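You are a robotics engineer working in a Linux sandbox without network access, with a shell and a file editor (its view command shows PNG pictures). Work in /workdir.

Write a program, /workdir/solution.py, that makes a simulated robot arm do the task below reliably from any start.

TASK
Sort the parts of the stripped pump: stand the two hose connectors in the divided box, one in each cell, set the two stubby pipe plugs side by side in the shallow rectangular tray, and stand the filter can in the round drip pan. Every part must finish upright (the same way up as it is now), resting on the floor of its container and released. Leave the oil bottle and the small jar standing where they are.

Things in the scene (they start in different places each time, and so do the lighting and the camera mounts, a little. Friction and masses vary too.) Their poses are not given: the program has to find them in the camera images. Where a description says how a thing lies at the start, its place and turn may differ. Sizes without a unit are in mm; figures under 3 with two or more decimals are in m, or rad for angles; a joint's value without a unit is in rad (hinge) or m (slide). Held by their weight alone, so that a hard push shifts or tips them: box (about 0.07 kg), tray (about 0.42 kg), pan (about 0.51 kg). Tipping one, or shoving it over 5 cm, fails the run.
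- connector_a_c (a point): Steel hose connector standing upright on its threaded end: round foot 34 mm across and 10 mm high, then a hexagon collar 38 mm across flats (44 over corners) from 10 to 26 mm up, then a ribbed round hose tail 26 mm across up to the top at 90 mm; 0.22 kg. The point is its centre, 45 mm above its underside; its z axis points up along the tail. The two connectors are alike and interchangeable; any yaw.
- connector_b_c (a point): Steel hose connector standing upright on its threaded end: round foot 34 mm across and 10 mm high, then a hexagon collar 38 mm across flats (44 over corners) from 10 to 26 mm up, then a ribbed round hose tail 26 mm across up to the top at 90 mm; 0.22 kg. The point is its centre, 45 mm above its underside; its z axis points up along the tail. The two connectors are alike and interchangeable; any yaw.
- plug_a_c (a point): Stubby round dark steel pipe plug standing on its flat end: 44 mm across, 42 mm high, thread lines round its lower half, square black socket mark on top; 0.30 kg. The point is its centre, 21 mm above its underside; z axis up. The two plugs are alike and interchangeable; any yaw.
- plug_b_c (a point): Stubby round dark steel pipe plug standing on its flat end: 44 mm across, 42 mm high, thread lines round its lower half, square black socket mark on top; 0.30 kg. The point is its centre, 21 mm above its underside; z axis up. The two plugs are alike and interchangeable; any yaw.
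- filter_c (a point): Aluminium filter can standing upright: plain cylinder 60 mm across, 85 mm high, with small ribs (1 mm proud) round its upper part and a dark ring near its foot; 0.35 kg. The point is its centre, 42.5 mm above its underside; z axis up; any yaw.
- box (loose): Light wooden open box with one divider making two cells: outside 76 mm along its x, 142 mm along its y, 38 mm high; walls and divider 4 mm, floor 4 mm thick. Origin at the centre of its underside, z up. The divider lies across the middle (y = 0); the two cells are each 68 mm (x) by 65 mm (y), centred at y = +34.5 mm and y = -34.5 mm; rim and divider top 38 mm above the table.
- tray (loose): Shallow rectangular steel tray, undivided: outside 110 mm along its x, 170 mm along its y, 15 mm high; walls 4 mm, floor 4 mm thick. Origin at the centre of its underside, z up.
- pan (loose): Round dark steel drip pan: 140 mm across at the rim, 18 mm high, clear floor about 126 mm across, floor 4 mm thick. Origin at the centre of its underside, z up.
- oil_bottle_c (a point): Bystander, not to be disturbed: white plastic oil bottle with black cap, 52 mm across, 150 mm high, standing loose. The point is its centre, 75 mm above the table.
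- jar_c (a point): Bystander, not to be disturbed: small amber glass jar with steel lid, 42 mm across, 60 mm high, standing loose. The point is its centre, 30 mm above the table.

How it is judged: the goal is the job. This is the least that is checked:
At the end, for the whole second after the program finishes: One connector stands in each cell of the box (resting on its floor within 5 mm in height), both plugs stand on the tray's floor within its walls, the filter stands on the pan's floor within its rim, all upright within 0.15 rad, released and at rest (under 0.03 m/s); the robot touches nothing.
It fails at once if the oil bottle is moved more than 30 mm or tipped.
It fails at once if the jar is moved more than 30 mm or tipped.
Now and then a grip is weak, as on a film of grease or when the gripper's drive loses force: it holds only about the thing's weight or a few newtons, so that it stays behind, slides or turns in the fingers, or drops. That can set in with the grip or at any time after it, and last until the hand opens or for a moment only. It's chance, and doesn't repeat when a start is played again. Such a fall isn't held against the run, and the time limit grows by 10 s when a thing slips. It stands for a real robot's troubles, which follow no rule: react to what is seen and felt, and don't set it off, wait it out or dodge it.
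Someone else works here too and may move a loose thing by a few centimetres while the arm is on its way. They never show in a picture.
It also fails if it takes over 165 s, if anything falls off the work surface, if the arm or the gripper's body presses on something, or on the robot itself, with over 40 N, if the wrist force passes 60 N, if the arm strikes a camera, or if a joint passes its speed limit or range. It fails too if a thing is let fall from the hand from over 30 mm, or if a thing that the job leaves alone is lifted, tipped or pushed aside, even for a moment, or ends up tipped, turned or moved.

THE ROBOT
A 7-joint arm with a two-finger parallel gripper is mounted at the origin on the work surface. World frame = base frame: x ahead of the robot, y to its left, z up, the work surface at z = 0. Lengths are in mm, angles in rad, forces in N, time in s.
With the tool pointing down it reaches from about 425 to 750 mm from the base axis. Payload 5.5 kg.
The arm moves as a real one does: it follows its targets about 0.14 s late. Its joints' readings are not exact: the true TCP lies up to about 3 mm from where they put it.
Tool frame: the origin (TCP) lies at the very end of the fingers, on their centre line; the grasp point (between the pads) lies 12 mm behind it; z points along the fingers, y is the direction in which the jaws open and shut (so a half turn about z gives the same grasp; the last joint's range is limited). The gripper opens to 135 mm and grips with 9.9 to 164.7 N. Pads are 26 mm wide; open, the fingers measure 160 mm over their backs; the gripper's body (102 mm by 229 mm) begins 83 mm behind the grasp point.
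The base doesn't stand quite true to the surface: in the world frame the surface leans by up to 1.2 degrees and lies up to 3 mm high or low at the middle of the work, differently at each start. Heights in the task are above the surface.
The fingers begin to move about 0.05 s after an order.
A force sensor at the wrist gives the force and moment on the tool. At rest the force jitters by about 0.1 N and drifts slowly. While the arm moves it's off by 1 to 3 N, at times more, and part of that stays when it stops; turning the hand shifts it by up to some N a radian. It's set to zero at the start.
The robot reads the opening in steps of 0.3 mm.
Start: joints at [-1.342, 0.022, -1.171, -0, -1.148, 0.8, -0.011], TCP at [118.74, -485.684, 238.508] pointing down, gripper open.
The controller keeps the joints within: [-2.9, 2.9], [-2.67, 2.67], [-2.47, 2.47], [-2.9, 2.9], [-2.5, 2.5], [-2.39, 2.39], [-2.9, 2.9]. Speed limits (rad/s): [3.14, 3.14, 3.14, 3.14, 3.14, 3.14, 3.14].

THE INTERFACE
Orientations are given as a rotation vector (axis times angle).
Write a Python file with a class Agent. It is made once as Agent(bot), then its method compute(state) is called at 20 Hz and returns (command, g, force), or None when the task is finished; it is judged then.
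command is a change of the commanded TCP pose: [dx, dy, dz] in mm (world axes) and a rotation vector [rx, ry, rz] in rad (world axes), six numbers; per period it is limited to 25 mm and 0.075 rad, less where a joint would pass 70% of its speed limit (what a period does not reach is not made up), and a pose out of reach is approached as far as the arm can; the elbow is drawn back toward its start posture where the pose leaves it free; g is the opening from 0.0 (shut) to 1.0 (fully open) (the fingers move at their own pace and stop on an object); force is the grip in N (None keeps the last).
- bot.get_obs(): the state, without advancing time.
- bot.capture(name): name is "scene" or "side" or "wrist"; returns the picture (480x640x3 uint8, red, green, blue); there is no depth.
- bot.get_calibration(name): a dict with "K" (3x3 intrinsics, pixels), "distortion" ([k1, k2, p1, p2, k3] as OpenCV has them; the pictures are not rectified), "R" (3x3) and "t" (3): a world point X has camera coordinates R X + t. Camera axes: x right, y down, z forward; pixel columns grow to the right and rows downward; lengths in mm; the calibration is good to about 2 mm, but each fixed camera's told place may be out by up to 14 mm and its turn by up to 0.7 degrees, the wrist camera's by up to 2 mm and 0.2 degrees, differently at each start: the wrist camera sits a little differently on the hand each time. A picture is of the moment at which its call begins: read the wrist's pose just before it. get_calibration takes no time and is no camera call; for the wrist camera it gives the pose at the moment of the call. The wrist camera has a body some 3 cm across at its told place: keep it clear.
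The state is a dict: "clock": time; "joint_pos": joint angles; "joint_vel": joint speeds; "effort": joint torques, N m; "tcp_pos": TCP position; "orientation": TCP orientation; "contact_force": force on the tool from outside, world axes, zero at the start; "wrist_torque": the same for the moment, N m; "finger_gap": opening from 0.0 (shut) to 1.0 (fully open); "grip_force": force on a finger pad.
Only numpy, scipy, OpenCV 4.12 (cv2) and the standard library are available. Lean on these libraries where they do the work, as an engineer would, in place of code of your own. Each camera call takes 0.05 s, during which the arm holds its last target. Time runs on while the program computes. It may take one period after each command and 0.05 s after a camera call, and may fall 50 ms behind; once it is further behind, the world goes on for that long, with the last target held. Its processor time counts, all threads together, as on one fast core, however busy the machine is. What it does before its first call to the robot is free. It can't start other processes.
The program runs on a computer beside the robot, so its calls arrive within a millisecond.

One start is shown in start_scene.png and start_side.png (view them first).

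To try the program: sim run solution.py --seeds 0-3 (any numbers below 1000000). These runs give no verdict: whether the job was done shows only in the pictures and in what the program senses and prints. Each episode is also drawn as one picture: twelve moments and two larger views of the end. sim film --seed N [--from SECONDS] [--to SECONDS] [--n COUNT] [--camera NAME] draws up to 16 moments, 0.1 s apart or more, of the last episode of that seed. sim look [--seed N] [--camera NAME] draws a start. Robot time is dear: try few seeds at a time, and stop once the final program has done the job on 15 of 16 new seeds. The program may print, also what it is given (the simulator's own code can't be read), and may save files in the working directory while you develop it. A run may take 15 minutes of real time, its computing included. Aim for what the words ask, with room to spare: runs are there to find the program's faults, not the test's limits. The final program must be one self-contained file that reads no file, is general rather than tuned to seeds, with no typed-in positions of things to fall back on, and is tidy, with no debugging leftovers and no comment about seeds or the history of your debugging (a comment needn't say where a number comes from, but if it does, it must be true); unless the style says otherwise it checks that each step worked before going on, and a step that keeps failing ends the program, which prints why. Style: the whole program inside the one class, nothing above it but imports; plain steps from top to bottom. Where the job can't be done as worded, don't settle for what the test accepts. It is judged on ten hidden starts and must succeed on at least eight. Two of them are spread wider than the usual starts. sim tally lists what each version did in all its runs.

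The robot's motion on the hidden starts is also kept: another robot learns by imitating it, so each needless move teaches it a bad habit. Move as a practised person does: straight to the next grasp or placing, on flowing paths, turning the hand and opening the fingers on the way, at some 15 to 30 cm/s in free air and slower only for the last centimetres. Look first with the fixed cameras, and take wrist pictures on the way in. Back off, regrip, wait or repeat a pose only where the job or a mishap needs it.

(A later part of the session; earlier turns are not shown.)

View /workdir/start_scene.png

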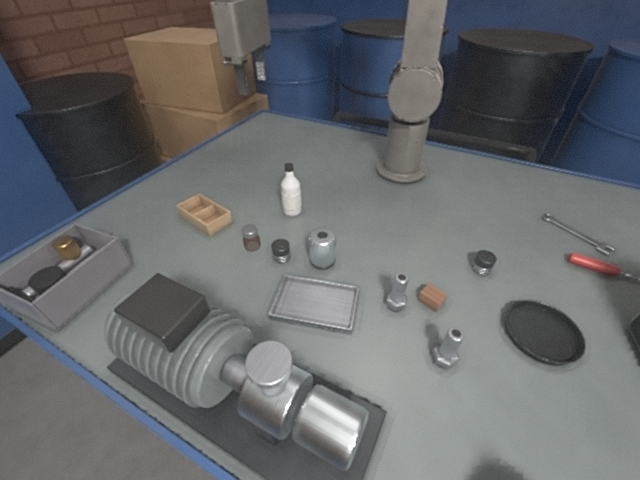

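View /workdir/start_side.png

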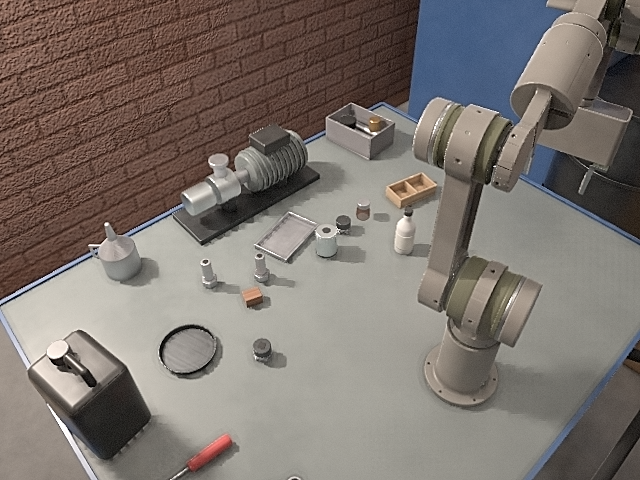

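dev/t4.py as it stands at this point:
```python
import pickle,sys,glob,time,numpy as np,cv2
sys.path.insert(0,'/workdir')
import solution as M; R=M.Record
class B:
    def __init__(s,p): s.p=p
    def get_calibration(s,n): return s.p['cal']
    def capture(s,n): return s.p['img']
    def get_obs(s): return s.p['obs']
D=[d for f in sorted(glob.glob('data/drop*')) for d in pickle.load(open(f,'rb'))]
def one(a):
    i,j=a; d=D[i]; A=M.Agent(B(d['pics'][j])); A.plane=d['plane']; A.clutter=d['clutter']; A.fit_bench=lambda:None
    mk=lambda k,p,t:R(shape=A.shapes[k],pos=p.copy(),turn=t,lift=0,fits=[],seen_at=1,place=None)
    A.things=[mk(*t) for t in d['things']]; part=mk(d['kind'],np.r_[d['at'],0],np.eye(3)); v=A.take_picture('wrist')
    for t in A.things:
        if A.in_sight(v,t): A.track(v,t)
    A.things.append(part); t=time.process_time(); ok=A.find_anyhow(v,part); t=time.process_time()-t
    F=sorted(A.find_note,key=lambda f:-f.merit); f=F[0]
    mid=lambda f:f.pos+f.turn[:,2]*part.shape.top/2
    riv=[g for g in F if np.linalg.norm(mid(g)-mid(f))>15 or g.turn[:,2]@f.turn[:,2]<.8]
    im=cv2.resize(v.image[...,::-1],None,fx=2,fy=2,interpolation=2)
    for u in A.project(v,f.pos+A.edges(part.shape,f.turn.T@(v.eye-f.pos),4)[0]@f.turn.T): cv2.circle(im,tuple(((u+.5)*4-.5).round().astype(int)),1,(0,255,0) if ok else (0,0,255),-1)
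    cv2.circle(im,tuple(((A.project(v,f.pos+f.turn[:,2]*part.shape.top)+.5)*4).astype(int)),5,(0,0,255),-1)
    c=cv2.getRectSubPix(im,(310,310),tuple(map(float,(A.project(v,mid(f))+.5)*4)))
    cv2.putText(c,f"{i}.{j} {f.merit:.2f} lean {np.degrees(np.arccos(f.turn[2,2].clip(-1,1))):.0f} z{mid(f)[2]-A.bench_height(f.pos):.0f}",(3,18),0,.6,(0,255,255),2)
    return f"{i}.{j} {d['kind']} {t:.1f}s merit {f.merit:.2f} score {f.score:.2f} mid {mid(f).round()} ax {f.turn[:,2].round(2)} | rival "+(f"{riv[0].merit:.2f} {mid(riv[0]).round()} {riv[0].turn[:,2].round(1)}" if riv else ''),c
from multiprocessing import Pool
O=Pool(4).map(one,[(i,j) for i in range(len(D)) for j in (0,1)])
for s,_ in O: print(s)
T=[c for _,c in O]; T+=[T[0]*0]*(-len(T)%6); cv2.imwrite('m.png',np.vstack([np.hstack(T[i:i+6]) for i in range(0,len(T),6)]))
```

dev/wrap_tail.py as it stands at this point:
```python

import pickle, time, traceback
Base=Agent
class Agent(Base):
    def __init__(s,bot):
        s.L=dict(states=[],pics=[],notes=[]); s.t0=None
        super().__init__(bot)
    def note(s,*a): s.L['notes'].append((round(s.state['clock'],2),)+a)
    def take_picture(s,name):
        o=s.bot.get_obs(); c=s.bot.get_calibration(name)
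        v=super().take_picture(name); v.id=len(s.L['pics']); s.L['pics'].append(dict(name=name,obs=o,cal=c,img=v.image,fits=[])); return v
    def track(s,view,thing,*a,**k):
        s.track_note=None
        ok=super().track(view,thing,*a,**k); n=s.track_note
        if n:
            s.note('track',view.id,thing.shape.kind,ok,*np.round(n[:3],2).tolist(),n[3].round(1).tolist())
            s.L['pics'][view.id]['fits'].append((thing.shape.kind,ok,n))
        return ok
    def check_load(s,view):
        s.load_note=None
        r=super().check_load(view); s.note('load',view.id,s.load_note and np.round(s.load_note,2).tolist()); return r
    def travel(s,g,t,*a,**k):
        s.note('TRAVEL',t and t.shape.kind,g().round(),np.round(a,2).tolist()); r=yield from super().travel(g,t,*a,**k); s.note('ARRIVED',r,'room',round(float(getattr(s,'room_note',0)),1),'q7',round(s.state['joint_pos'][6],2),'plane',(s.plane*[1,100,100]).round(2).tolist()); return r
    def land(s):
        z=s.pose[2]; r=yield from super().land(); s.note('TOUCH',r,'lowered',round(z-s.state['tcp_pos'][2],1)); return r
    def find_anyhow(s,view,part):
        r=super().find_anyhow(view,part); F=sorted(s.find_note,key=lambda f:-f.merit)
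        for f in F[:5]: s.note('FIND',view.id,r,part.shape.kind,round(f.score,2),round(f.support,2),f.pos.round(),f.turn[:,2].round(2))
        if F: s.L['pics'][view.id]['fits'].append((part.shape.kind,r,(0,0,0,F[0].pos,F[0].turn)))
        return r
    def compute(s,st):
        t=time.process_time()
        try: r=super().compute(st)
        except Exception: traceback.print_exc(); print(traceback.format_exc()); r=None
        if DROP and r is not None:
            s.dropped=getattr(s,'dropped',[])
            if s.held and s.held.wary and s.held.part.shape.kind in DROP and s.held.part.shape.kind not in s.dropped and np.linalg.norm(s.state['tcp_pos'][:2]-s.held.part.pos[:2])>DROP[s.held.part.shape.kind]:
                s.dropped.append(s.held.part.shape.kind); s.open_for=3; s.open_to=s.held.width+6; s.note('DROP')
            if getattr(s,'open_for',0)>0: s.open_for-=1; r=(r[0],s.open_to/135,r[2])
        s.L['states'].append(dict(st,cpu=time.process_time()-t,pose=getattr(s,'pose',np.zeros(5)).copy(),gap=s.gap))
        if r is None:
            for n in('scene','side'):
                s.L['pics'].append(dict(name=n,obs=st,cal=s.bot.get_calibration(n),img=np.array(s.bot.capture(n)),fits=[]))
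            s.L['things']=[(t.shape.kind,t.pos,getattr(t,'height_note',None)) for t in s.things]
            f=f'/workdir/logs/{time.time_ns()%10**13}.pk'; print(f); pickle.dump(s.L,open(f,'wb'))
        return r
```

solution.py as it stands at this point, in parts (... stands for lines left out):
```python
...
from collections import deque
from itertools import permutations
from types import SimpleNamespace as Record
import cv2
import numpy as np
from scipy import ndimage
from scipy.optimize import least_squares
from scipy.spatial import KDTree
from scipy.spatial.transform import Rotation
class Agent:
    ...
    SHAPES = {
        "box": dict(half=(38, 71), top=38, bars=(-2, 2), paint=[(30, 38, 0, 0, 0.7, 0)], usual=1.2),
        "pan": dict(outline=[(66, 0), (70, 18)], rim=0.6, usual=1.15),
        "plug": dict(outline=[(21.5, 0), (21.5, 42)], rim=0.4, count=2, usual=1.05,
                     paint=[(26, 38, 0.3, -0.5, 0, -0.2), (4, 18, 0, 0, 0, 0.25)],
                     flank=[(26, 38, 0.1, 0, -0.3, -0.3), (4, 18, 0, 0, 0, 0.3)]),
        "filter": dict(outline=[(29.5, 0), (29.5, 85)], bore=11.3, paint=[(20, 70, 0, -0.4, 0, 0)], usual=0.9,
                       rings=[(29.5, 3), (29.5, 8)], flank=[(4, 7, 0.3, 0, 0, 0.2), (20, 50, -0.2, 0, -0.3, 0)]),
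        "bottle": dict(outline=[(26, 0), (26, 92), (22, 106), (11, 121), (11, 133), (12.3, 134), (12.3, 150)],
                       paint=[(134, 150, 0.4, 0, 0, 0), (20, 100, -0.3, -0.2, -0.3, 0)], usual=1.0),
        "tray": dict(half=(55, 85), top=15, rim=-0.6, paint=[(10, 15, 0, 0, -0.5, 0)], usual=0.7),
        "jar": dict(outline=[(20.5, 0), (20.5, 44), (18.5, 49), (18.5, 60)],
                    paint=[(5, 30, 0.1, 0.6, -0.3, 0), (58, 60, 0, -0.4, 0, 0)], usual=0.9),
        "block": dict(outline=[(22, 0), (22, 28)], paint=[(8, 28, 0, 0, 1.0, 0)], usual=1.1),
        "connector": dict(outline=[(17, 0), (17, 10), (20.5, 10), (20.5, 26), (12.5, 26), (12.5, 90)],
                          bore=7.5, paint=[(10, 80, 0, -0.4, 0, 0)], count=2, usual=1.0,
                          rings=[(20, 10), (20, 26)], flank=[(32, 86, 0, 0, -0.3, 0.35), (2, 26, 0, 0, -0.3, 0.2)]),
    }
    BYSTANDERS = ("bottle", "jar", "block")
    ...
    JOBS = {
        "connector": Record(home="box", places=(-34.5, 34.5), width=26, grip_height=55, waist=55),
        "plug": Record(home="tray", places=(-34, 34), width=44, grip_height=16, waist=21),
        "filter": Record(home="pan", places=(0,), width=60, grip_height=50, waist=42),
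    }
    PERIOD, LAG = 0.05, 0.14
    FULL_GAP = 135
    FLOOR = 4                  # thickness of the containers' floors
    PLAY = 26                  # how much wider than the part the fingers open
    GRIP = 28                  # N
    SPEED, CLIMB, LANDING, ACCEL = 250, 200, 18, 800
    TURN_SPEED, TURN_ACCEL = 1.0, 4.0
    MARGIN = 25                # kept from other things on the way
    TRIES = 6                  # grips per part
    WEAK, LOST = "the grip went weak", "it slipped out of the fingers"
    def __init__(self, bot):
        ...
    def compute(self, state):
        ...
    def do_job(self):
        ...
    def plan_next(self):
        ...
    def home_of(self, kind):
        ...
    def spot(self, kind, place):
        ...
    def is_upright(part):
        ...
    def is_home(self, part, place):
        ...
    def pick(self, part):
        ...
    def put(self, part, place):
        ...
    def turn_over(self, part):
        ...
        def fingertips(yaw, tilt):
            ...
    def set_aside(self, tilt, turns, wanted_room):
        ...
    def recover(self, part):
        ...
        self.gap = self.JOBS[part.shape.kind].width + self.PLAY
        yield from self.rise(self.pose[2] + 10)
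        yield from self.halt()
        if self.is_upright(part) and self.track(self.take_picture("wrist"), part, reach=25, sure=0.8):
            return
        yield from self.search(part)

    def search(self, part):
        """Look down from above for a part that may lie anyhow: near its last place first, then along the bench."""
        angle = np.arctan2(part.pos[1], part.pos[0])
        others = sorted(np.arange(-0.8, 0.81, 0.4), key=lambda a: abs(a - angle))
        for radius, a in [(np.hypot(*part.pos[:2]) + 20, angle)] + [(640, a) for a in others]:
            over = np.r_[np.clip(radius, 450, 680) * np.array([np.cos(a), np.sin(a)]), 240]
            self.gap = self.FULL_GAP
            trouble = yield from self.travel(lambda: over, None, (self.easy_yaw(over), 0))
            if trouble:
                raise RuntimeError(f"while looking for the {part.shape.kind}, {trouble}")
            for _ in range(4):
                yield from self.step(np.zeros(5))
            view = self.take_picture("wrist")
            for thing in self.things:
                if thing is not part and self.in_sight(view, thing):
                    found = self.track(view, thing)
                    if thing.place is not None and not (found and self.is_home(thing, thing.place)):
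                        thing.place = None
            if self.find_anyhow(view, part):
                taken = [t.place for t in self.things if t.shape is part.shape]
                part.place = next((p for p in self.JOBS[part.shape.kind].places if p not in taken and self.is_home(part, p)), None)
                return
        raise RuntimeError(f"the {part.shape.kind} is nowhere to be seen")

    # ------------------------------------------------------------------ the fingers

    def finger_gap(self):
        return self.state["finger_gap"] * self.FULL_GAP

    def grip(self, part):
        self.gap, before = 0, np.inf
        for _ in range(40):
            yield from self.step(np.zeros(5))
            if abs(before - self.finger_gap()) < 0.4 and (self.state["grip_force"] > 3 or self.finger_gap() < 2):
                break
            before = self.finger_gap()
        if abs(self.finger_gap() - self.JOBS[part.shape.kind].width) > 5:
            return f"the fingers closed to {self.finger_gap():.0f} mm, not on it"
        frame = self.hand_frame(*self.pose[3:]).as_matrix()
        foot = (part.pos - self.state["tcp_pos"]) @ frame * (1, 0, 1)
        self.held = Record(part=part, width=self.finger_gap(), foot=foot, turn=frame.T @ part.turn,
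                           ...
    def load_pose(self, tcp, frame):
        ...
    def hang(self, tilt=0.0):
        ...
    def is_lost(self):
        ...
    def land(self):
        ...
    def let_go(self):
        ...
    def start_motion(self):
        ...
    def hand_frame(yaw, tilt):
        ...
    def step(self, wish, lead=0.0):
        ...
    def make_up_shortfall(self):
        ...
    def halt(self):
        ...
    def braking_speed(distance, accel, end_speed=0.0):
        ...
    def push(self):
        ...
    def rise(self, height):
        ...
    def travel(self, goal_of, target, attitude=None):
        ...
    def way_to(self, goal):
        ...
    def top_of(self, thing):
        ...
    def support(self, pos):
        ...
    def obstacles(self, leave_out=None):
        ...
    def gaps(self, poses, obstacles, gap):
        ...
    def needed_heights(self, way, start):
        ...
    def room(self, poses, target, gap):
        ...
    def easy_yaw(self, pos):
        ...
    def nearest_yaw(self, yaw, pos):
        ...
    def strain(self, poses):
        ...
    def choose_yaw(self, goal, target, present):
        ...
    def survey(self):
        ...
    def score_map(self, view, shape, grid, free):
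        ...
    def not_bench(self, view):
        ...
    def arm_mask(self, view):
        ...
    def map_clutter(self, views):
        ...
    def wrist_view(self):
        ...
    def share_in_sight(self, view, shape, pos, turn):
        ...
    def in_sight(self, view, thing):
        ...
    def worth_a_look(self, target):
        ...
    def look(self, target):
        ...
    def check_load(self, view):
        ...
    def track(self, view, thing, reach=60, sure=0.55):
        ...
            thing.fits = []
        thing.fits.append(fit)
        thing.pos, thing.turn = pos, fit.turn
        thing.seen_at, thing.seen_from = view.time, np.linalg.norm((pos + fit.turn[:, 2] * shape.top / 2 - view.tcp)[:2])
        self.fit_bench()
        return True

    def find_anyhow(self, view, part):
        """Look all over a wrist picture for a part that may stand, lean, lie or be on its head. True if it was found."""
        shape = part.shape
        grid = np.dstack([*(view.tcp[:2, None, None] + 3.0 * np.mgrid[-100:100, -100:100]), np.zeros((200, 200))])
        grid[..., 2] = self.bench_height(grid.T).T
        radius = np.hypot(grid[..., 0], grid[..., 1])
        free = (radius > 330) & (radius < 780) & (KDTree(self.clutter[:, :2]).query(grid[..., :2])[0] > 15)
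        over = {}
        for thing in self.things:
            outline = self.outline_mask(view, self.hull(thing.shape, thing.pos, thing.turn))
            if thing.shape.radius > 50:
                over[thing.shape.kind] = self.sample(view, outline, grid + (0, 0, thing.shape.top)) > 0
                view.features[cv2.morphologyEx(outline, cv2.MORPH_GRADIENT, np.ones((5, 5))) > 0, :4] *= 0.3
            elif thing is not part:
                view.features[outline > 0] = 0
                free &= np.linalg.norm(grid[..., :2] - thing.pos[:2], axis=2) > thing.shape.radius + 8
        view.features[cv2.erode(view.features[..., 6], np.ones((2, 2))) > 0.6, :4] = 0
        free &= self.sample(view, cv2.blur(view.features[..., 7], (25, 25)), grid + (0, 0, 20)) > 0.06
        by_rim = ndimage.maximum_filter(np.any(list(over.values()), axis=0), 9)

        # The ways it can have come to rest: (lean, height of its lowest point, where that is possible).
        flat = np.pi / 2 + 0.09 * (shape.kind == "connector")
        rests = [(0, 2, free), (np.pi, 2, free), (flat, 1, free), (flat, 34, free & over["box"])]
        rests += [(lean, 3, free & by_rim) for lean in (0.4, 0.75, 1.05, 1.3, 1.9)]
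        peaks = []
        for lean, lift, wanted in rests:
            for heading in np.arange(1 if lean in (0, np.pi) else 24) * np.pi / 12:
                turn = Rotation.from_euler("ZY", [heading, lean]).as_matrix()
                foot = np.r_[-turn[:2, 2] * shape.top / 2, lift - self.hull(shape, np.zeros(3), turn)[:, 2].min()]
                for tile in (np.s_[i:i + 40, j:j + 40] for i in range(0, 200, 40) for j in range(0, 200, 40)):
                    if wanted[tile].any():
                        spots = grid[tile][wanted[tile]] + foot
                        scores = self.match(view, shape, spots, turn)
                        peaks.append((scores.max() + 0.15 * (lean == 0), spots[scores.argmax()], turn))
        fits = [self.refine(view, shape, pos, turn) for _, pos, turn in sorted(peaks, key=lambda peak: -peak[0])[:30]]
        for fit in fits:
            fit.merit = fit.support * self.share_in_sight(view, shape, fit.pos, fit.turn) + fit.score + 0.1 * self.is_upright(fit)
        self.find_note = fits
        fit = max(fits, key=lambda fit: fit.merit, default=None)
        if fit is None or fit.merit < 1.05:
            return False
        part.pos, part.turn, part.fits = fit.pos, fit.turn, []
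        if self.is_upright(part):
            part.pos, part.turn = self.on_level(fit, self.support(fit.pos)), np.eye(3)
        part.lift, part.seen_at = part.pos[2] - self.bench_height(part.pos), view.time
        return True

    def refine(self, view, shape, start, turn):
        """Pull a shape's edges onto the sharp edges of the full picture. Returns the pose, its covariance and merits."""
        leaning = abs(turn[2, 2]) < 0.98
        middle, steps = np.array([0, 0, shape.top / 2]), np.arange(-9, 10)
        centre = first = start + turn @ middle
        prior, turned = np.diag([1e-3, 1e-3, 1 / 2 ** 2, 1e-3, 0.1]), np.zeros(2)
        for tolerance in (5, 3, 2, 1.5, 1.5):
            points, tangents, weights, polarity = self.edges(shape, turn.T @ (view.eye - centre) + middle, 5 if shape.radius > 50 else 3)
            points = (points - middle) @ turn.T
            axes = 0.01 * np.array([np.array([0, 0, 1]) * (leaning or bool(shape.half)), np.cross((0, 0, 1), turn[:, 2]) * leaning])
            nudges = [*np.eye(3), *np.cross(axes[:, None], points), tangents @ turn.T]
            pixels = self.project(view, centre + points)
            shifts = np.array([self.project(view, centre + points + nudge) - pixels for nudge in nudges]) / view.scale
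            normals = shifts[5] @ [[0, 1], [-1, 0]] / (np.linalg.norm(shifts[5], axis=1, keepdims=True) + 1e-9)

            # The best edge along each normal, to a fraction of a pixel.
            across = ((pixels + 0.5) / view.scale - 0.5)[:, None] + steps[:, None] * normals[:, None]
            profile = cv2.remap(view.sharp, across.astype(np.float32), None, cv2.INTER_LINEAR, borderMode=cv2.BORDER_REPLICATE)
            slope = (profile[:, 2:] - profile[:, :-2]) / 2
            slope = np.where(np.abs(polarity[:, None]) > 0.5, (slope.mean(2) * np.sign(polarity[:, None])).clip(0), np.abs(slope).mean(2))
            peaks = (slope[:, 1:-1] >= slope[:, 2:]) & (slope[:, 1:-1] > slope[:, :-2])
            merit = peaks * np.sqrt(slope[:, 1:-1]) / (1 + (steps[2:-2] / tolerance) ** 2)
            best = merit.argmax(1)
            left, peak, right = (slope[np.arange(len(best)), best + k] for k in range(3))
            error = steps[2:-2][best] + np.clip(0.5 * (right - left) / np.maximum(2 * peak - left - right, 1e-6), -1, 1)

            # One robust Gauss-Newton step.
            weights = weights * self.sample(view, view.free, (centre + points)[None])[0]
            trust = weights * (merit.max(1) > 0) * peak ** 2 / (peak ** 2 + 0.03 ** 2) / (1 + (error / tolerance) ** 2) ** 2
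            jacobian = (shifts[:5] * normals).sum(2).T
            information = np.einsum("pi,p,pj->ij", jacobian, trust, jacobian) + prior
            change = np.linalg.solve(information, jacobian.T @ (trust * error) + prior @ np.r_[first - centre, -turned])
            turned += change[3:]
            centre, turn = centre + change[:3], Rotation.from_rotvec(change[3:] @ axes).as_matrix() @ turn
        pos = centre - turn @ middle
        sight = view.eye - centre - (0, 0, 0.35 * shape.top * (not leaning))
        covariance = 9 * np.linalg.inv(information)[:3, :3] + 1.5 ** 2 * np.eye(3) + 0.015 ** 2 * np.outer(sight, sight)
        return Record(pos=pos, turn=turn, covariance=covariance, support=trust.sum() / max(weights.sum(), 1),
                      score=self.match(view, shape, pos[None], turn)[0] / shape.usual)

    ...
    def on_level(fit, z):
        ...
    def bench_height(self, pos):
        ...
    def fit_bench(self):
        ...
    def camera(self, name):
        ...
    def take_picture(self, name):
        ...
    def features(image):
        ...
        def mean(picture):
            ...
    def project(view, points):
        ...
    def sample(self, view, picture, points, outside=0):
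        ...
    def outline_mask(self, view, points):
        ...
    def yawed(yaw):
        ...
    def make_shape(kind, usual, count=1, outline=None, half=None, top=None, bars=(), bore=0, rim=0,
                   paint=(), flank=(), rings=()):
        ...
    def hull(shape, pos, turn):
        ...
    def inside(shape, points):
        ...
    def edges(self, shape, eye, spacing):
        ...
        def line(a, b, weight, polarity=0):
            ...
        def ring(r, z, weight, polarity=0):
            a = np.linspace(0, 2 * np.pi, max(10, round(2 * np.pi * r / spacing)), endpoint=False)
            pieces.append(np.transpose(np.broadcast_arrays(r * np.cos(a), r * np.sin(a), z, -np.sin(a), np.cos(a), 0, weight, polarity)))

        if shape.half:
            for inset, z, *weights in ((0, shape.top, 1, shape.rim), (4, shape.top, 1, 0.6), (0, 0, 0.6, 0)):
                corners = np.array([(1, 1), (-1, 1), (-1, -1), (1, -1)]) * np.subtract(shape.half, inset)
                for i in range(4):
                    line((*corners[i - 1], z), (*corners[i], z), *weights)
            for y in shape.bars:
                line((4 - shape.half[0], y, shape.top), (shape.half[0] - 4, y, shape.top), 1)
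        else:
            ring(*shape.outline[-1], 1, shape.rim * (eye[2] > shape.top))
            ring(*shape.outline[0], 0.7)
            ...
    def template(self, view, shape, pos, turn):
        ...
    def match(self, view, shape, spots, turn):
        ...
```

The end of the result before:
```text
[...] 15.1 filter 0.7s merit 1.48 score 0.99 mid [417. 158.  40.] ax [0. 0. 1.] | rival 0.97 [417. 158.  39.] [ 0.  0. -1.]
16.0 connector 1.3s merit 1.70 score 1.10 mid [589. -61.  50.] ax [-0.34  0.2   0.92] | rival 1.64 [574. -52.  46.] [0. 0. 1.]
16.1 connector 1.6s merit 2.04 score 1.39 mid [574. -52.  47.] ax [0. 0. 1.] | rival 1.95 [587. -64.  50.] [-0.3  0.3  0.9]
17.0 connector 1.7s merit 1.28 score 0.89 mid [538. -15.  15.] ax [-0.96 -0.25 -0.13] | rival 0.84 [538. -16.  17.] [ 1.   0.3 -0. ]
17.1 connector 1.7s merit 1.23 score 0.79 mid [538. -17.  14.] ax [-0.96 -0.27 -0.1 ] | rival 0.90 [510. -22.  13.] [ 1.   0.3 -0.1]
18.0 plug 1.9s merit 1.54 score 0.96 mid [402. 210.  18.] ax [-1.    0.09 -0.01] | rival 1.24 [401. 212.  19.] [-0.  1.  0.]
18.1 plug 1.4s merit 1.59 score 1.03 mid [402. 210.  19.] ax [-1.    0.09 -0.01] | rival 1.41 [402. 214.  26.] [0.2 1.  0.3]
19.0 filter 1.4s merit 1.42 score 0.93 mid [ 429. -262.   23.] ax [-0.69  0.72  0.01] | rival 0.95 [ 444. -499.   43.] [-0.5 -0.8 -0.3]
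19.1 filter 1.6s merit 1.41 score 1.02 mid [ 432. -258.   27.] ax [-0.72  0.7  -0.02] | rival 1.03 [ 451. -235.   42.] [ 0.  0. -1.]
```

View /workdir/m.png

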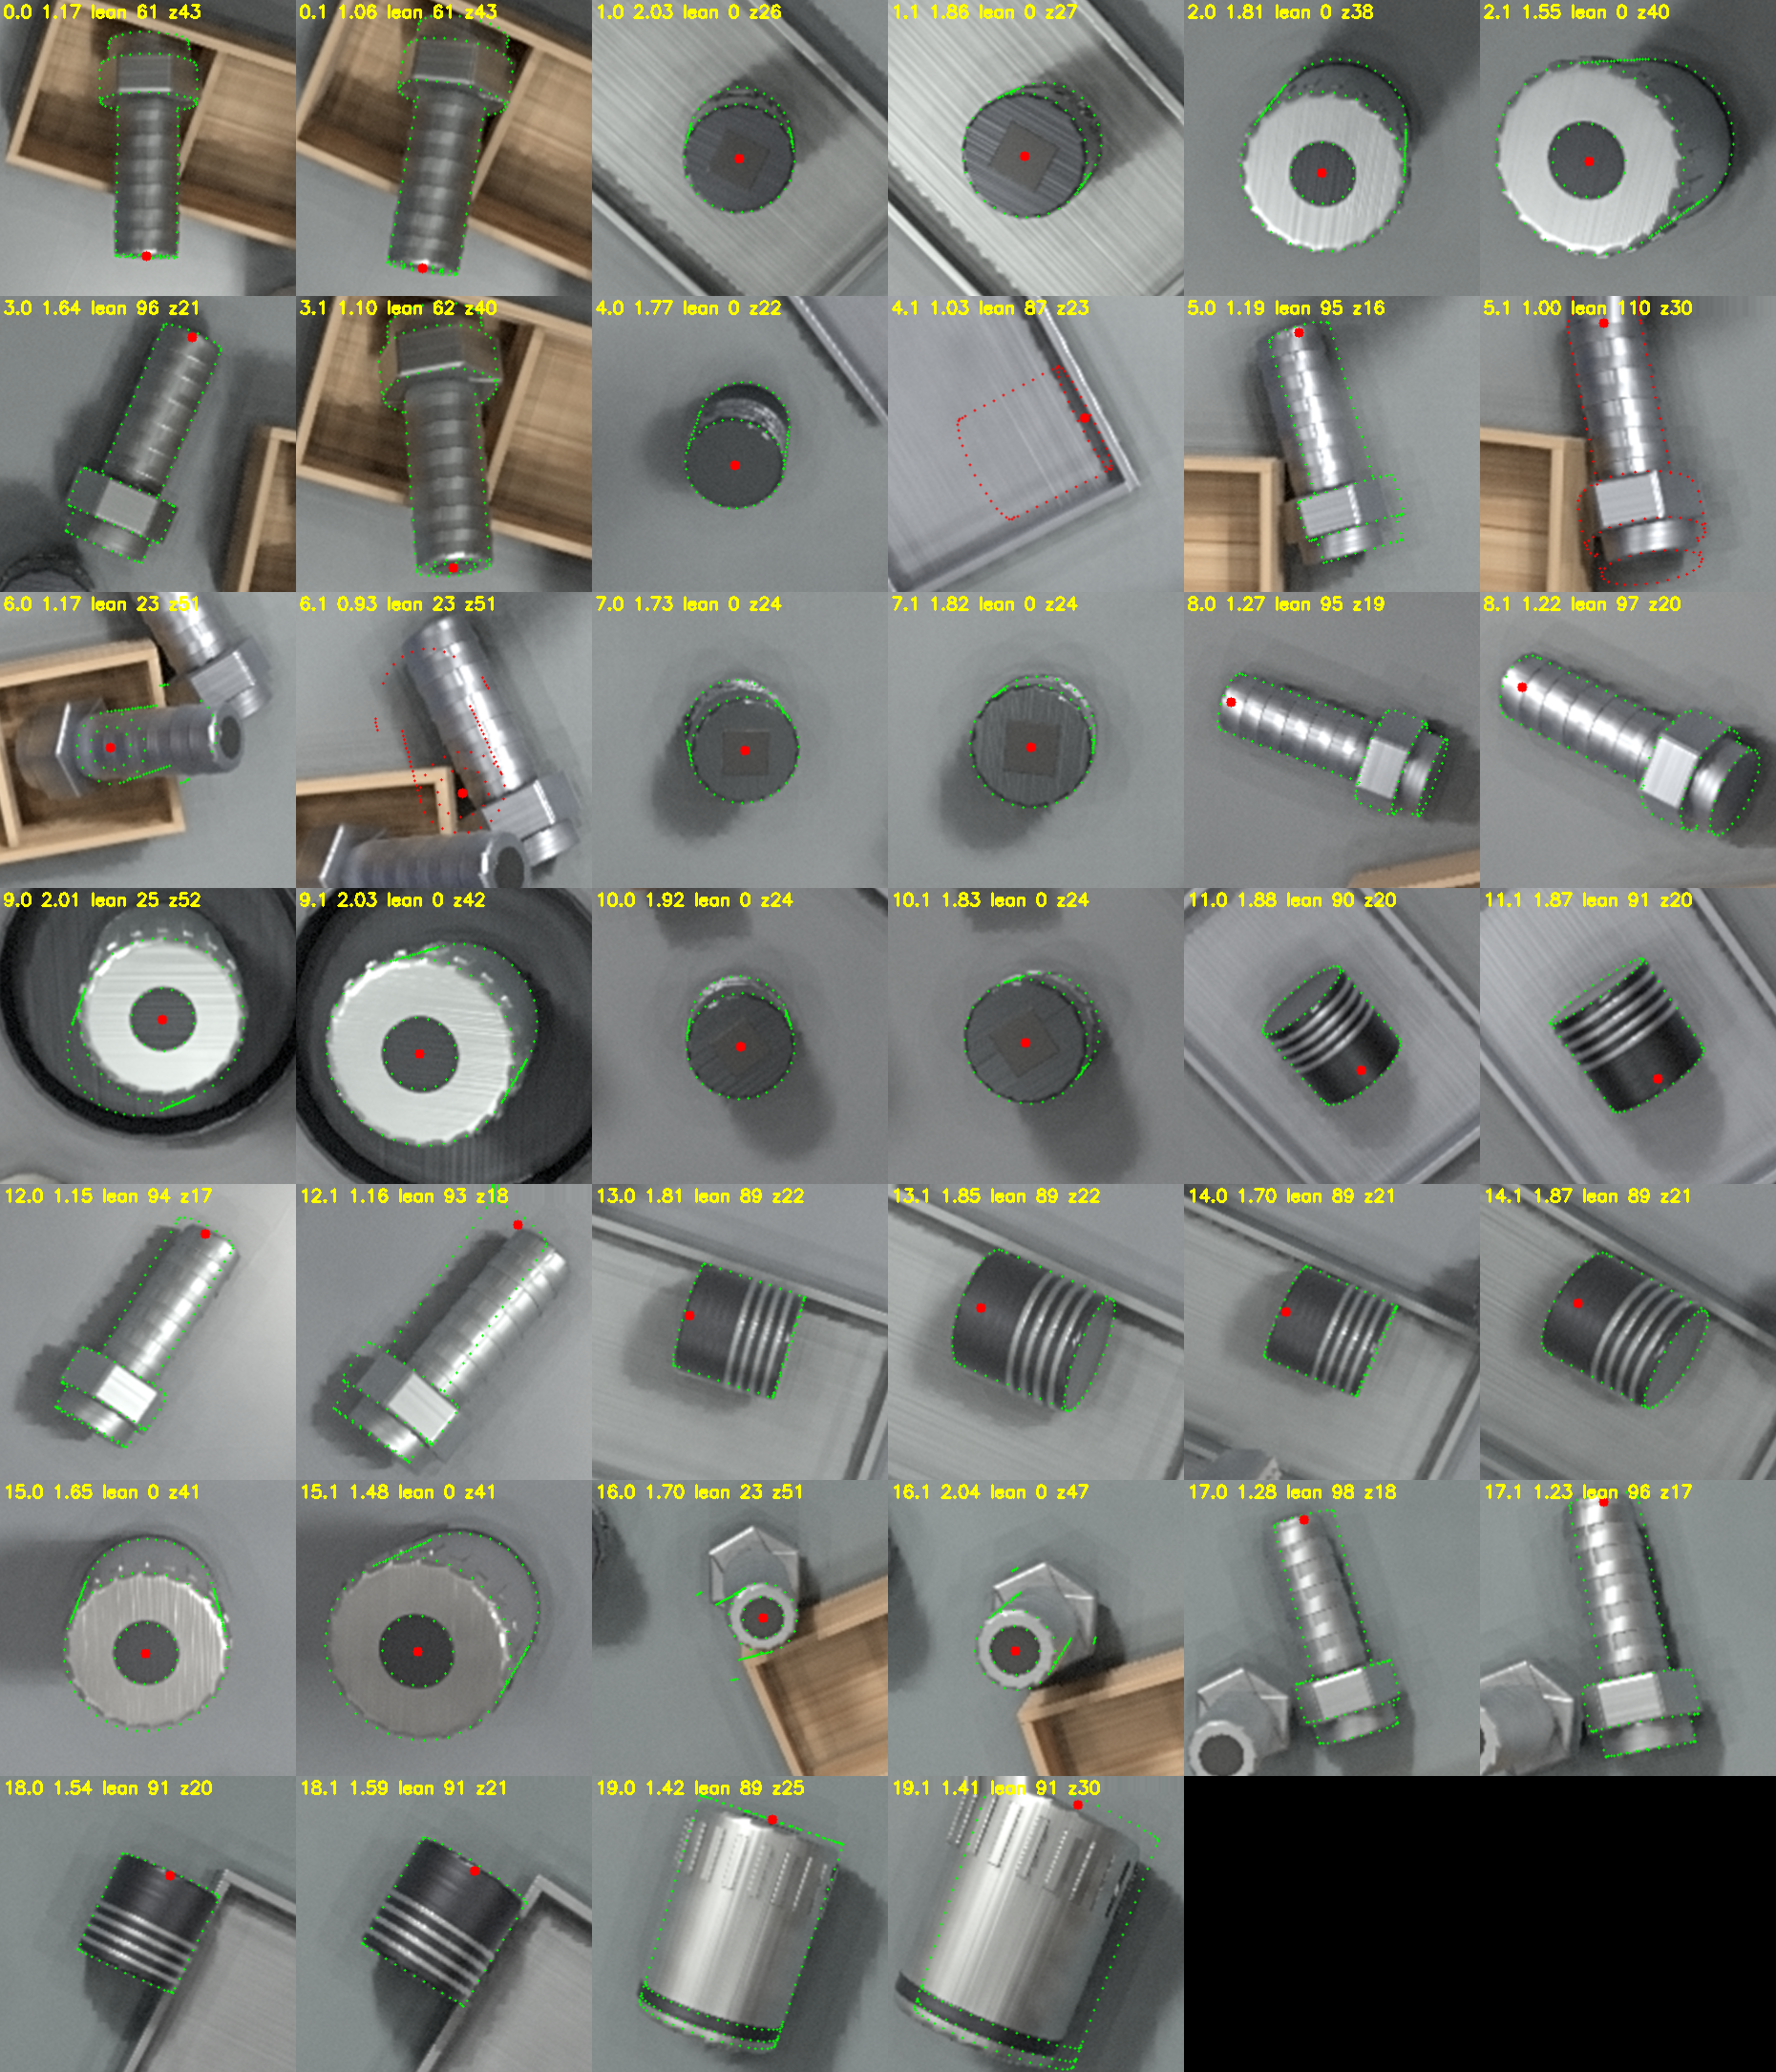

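```bash
cd /workdir; python3 - <<'E'
exec(open('dev/ed.py').read())
rep('''    def find_anyhow(self, view, part):
        """Look all over a wrist picture for a part that may stand, lean, lie or be on its head. True if it was found."""''',
'''    def likely_rests(self, view, part):
        """Search all of a wrist picture for a part that may stand, lean, lie or be on its head. Best fits first."""''')
between("        for fit in fits:\n            fit.merit","    def refine(",'''        for fit in fits:
            fit.merit = self.merit(view, shape, fit)
        return sorted(fits, key=lambda fit: -fit.merit)

    def merit(self, view, shape, fit):
        merit = fit.support * self.share_in_sight(view, shape, fit.pos, fit.turn) + fit.score + 0.1 * self.is_upright(fit)
        if shape.kind == "plug":
            # Only the threads tell a plug's ends apart: its lower half is the more striped.
            eye = fit.turn.T @ (view.eye - fit.pos)
            a, z = np.meshgrid(np.arctan2(eye[1], eye[0]) + np.linspace(-0.7, 0.7, 9), np.linspace(5, 37, 17))
            side = fit.pos + np.dstack([shape.radius * np.cos(a), shape.radius * np.sin(a), z]) @ fit.turn.T
            pixels = (self.project(view, side) + 0.5) / view.scale - 0.5
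            shade = cv2.remap(view.sharp, pixels.astype(np.float32), None, cv2.INTER_LINEAR).mean(2)
            merit += 0.3 * np.tanh(3 * (shade[:7].mean() - shade[-7:].mean()))
        return merit

    def settle_on(self, part, fits, view):
        """Take the one of some fits that a second picture bears out best. True if one is convincing."""
        best, most = None, 2.0
        for first in fits:
            fit = self.refine(view, part.shape, first.pos, first.turn)
            merit = first.merit + self.merit(view, part.shape, fit) - 0.02 * np.linalg.norm(fit.pos - first.pos)
            first.note = (merit, fit)
            if merit > most:
                best, most = fit, merit
        if best is None:
            return False
        part.pos, part.turn, part.fits = best.pos, best.turn, []
        if self.is_upright(part):
            part.pos, part.turn = self.on_level(best, self.support(best.pos)), np.eye(3)
        part.lift, part.seen_at = part.pos[2] - self.bench_height(part.pos), view.time
        return True

''')
rep("ring(*shape.outline[0], 0.7)","ring(*shape.outline[0], 1 if eye[2] < 0 else 0.7, -shape.rim * (eye[2] < 0))")
rep("peaks.append((scores.max() + 0.15 * (lean == 0),","peaks.append((scores.max() + 0.15 * (lean in (0, np.pi)) - 0.2 * (lean == 0.4),")
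rep("key=lambda peak: -peak[0])[:30]]","key=lambda peak: -peak[0])[:40]]")
between("    def search(self, part):","    # ------------------------------------------------------------------ the fingers",'''    def search(self, part):
        """Look down from above for a part that may lie anyhow: near its last place first, then along the bench."""
        angle = np.arctan2(part.pos[1], part.pos[0])
        along_bench = [(620, a) for a in sorted(np.arange(-0.8, 0.81, 0.32), key=lambda a: abs(a - angle))]
        self.gap = self.FULL_GAP
        for radius, angle in [(np.hypot(*part.pos[:2]), angle)] + along_bench:
            view = yield from self.look_down(radius, angle, 240, part)
            fits = self.likely_rests(view, part)
            if not fits or fits[0].merit < 0.95:
                continue
            # A second picture, nearer and at a slant, tells leaning from standing and top from foot.
            x, y = (fits[0].pos + fits[0].turn[:, 2] * part.shape.top / 2)[:2]
            view = yield from self.look_down(np.hypot(x, y) + 60, np.arctan2(y, x) - np.copysign(0.17, y), 180, part)
            if self.settle_on(part, fits, view):
                taken = [t.place for t in self.things if t.shape is part.shape]
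                part.place = next((p for p in self.JOBS[part.shape.kind].places if p not in taken and self.is_home(part, p)), None)
                return
        raise RuntimeError(f"the {part.shape.kind} is nowhere to be seen")

    def look_down(self, radius, angle, height, missing):
        """A still wrist picture from over a place; what else it shows is brought up to date."""
        over = np.r_[np.clip(radius, 450, 690) * np.array([np.cos(angle), np.sin(angle)]), height]
        attitude = (self.easy_yaw(over), 0)
        while self.room(np.r_[over, attitude][None], None, self.gap)[0] < 30 and over[2] < 260:
            over[2] += 20
        if trouble := (yield from self.travel(lambda: over, None, attitude)):
            raise RuntimeError(f"while looking for the {missing.shape.kind}, {trouble}")
        view = self.take_picture("wrist")
        for thing in self.things:
            if thing is not missing and self.in_sight(view, thing):
                found = self.track(view, thing)
                if thing.place is not None and not (found and self.is_home(thing, thing.place)):
                    thing.place = None
        return view

''')
save()
s=open('dev/t4.py').read()
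s=s.replace("ok=A.find_anyhow(v,part); t=time.process_time()-t","F=A.likely_rests(v,part); A.bot=B(d['pics'][1-j]); v=A.take_picture('wrist'); ok=A.settle_on(part,F,v); t=time.process_time()-t\n    A.find_note=[f.note[1] for f in F]\n    for f in F: f.note[1].merit=f.note[0]").replace("for j in (0,1)","for j in (0,)")
open('dev/t4.py','w').write(s)
s=open('dev/wrap_tail.py').read()
i=s.index("    def find_anyhow"); j=s.index("    def compute")
s=s[:i]+'''    def likely_rests(s,view,part):
        F=super().likely_rests(view,part)
        for f in F[:2]: s.note('FIND',view.id,part.shape.kind,round(f.merit,2),f.pos.round(),f.turn[:,2].round(2))
        if F: s.L['pics'][view.id]['fits'].append((part.shape.kind,True,(0,0,0,F[0].pos,F[0].turn)))
        return F
    def settle_on(s,part,fits,view):
        r=super().settle_on(part,fits,view); F=sorted([f.note for f in fits],key=lambda n:-n[0])
        for m,f in F[:3]: s.note('SETTLE',view.id,r,round(m,2),f.pos.round(),f.turn[:,2].round(2))
        s.L['pics'][view.id]['fits'].append((part.shape.kind,r,(0,0,0,F[0][1].pos,F[0][1].turn)))
        return r
'''+s[j:]
open('dev/wrap_tail.py','w').write(s)
E
python3 dev/t4.py
```

View /workdir/m.png

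```text
0.0 connector 1.9s merit 2.33 score 0.64 mid [550.  67.  44.] ax [0.88 0.   0.48] | rival 1.56 [584.  63.  50.] [-0.3 -0.2  0.9]
1.0 plug 1.5s merit 4.03 score 1.22 mid [436. 476.  33.] ax [ 0.  0. -1.] | rival 3.68 [436. 476.  34.] [0. 0. 1.]
2.0 filter 2.0s merit 3.30 score 1.01 mid [371. 267.  39.] ax [0. 0. 1.] | rival 3.08 [421. 407.  49.] [1.  0.1 0.3]
3.0 connector 2.1s merit 2.96 score 0.81 mid [491. -11.  23.] ax [-0.88  0.46 -0.1 ] | rival 2.35 [548.  72.  44.] [0.9 0.1 0.5]
4.0 plug 1.5s merit 3.18 score 0.55 mid [585. 447.  26.] ax [ 0.  0. -1.] | rival 1.99 [245. 523.  26.] [0. 0. 1.]
5.0 connector 2.1s merit 2.07 score 0.62 mid [575.  57.  17.] ax [-0.92 -0.4  -0.04] | rival 1.89 [582.  52.  29.] [0.8 0.4 0.3]
6.0 connector 1.8s merit 2.08 score 0.66 mid [622.  33.  43.] ax [-0.19  0.82  0.53] | rival 1.86 [577.  57.  19.] [-0.9 -0.5 -0.1]
7.0 plug 1.2s merit 3.81 score 1.01 mid [479. -45.  26.] ax [0. 0. 1.] | rival 2.83 [479. -45.  25.] [ 0.  0. -1.]
8.0 connector 2.4s merit 2.46 score 0.68 mid [ 503. -379.   18.] ax [-0.76 -0.64 -0.09] | rival 1.46 [ 489. -385.   19.] [ 0.9  0.4 -0.1]
9.0 filter 2.4s merit 3.94 score 1.35 mid [ 561. -105.   41.] ax [0. 0. 1.] | rival 3.75 [ 575. -117.   44.] [-0.3  0.3  0.9]
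10.0 plug 1.6s merit 4.01 score 0.97 mid [579. 252.  25.] ax [0. 0. 1.] | rival 3.18 [580. 252.  25.] [ 0.  0. -1.]
11.0 plug 1.4s merit 4.29 score 1.29 mid [463. 343.  17.] ax [0.27 0.96 0.1 ] | rival 3.22 [462. 345.  29.] [-0.4 -0.8  0.5]
12.0 connector 1.9s merit 2.19 score 0.73 mid [395. 312.  13.] ax [-1.    0.06 -0.05] | rival 1.71 [367. 305.  17.] [ 1.  -0.1 -0.1]
13.0 plug 1.5s merit 4.04 score 1.14 mid [547. -38.  20.] ax [-0.27 -0.96  0.01] | rival 3.46 [541. -54.  23.] [0.3 1.  0. ]
14.0 plug 1.6s merit 3.91 score 1.15 mid [549. -38.  20.] ax [-0.29 -0.96  0.01] | rival 3.77 [524.  47.  23.] [0. 0. 1.]
15.0 filter 1.7s merit 3.10 score 1.00 mid [419. 158.  35.] ax [0. 0. 1.] | rival 2.40 [420. 158.  33.] [ 0.  0. -1.]
16.0 connector 1.6s merit 3.69 score 1.41 mid [574. -52.  46.] ax [0. 0. 1.] | rival 3.68 [589. -62.  50.] [-0.3  0.2  0.9]
17.0 connector 2.0s merit 2.52 score 0.86 mid [538. -15.  13.] ax [-0.96 -0.26 -0.11] | rival 1.60 [510. -22.  12.] [ 1.   0.3 -0.2]
18.0 plug 2.1s merit 3.63 score 1.06 mid [402. 210.  18.] ax [-0.99  0.11 -0.01] | rival 2.91 [401. 211.  18.] [0.2 1.  0. ]
19.0 filter 1.8s merit 2.76 score 0.93 mid [ 428. -264.   18.] ax [-0.68  0.73  0.  ] | rival 1.68 [ 432. -279.   25.] [-0.7 -0.7  0.1]
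```

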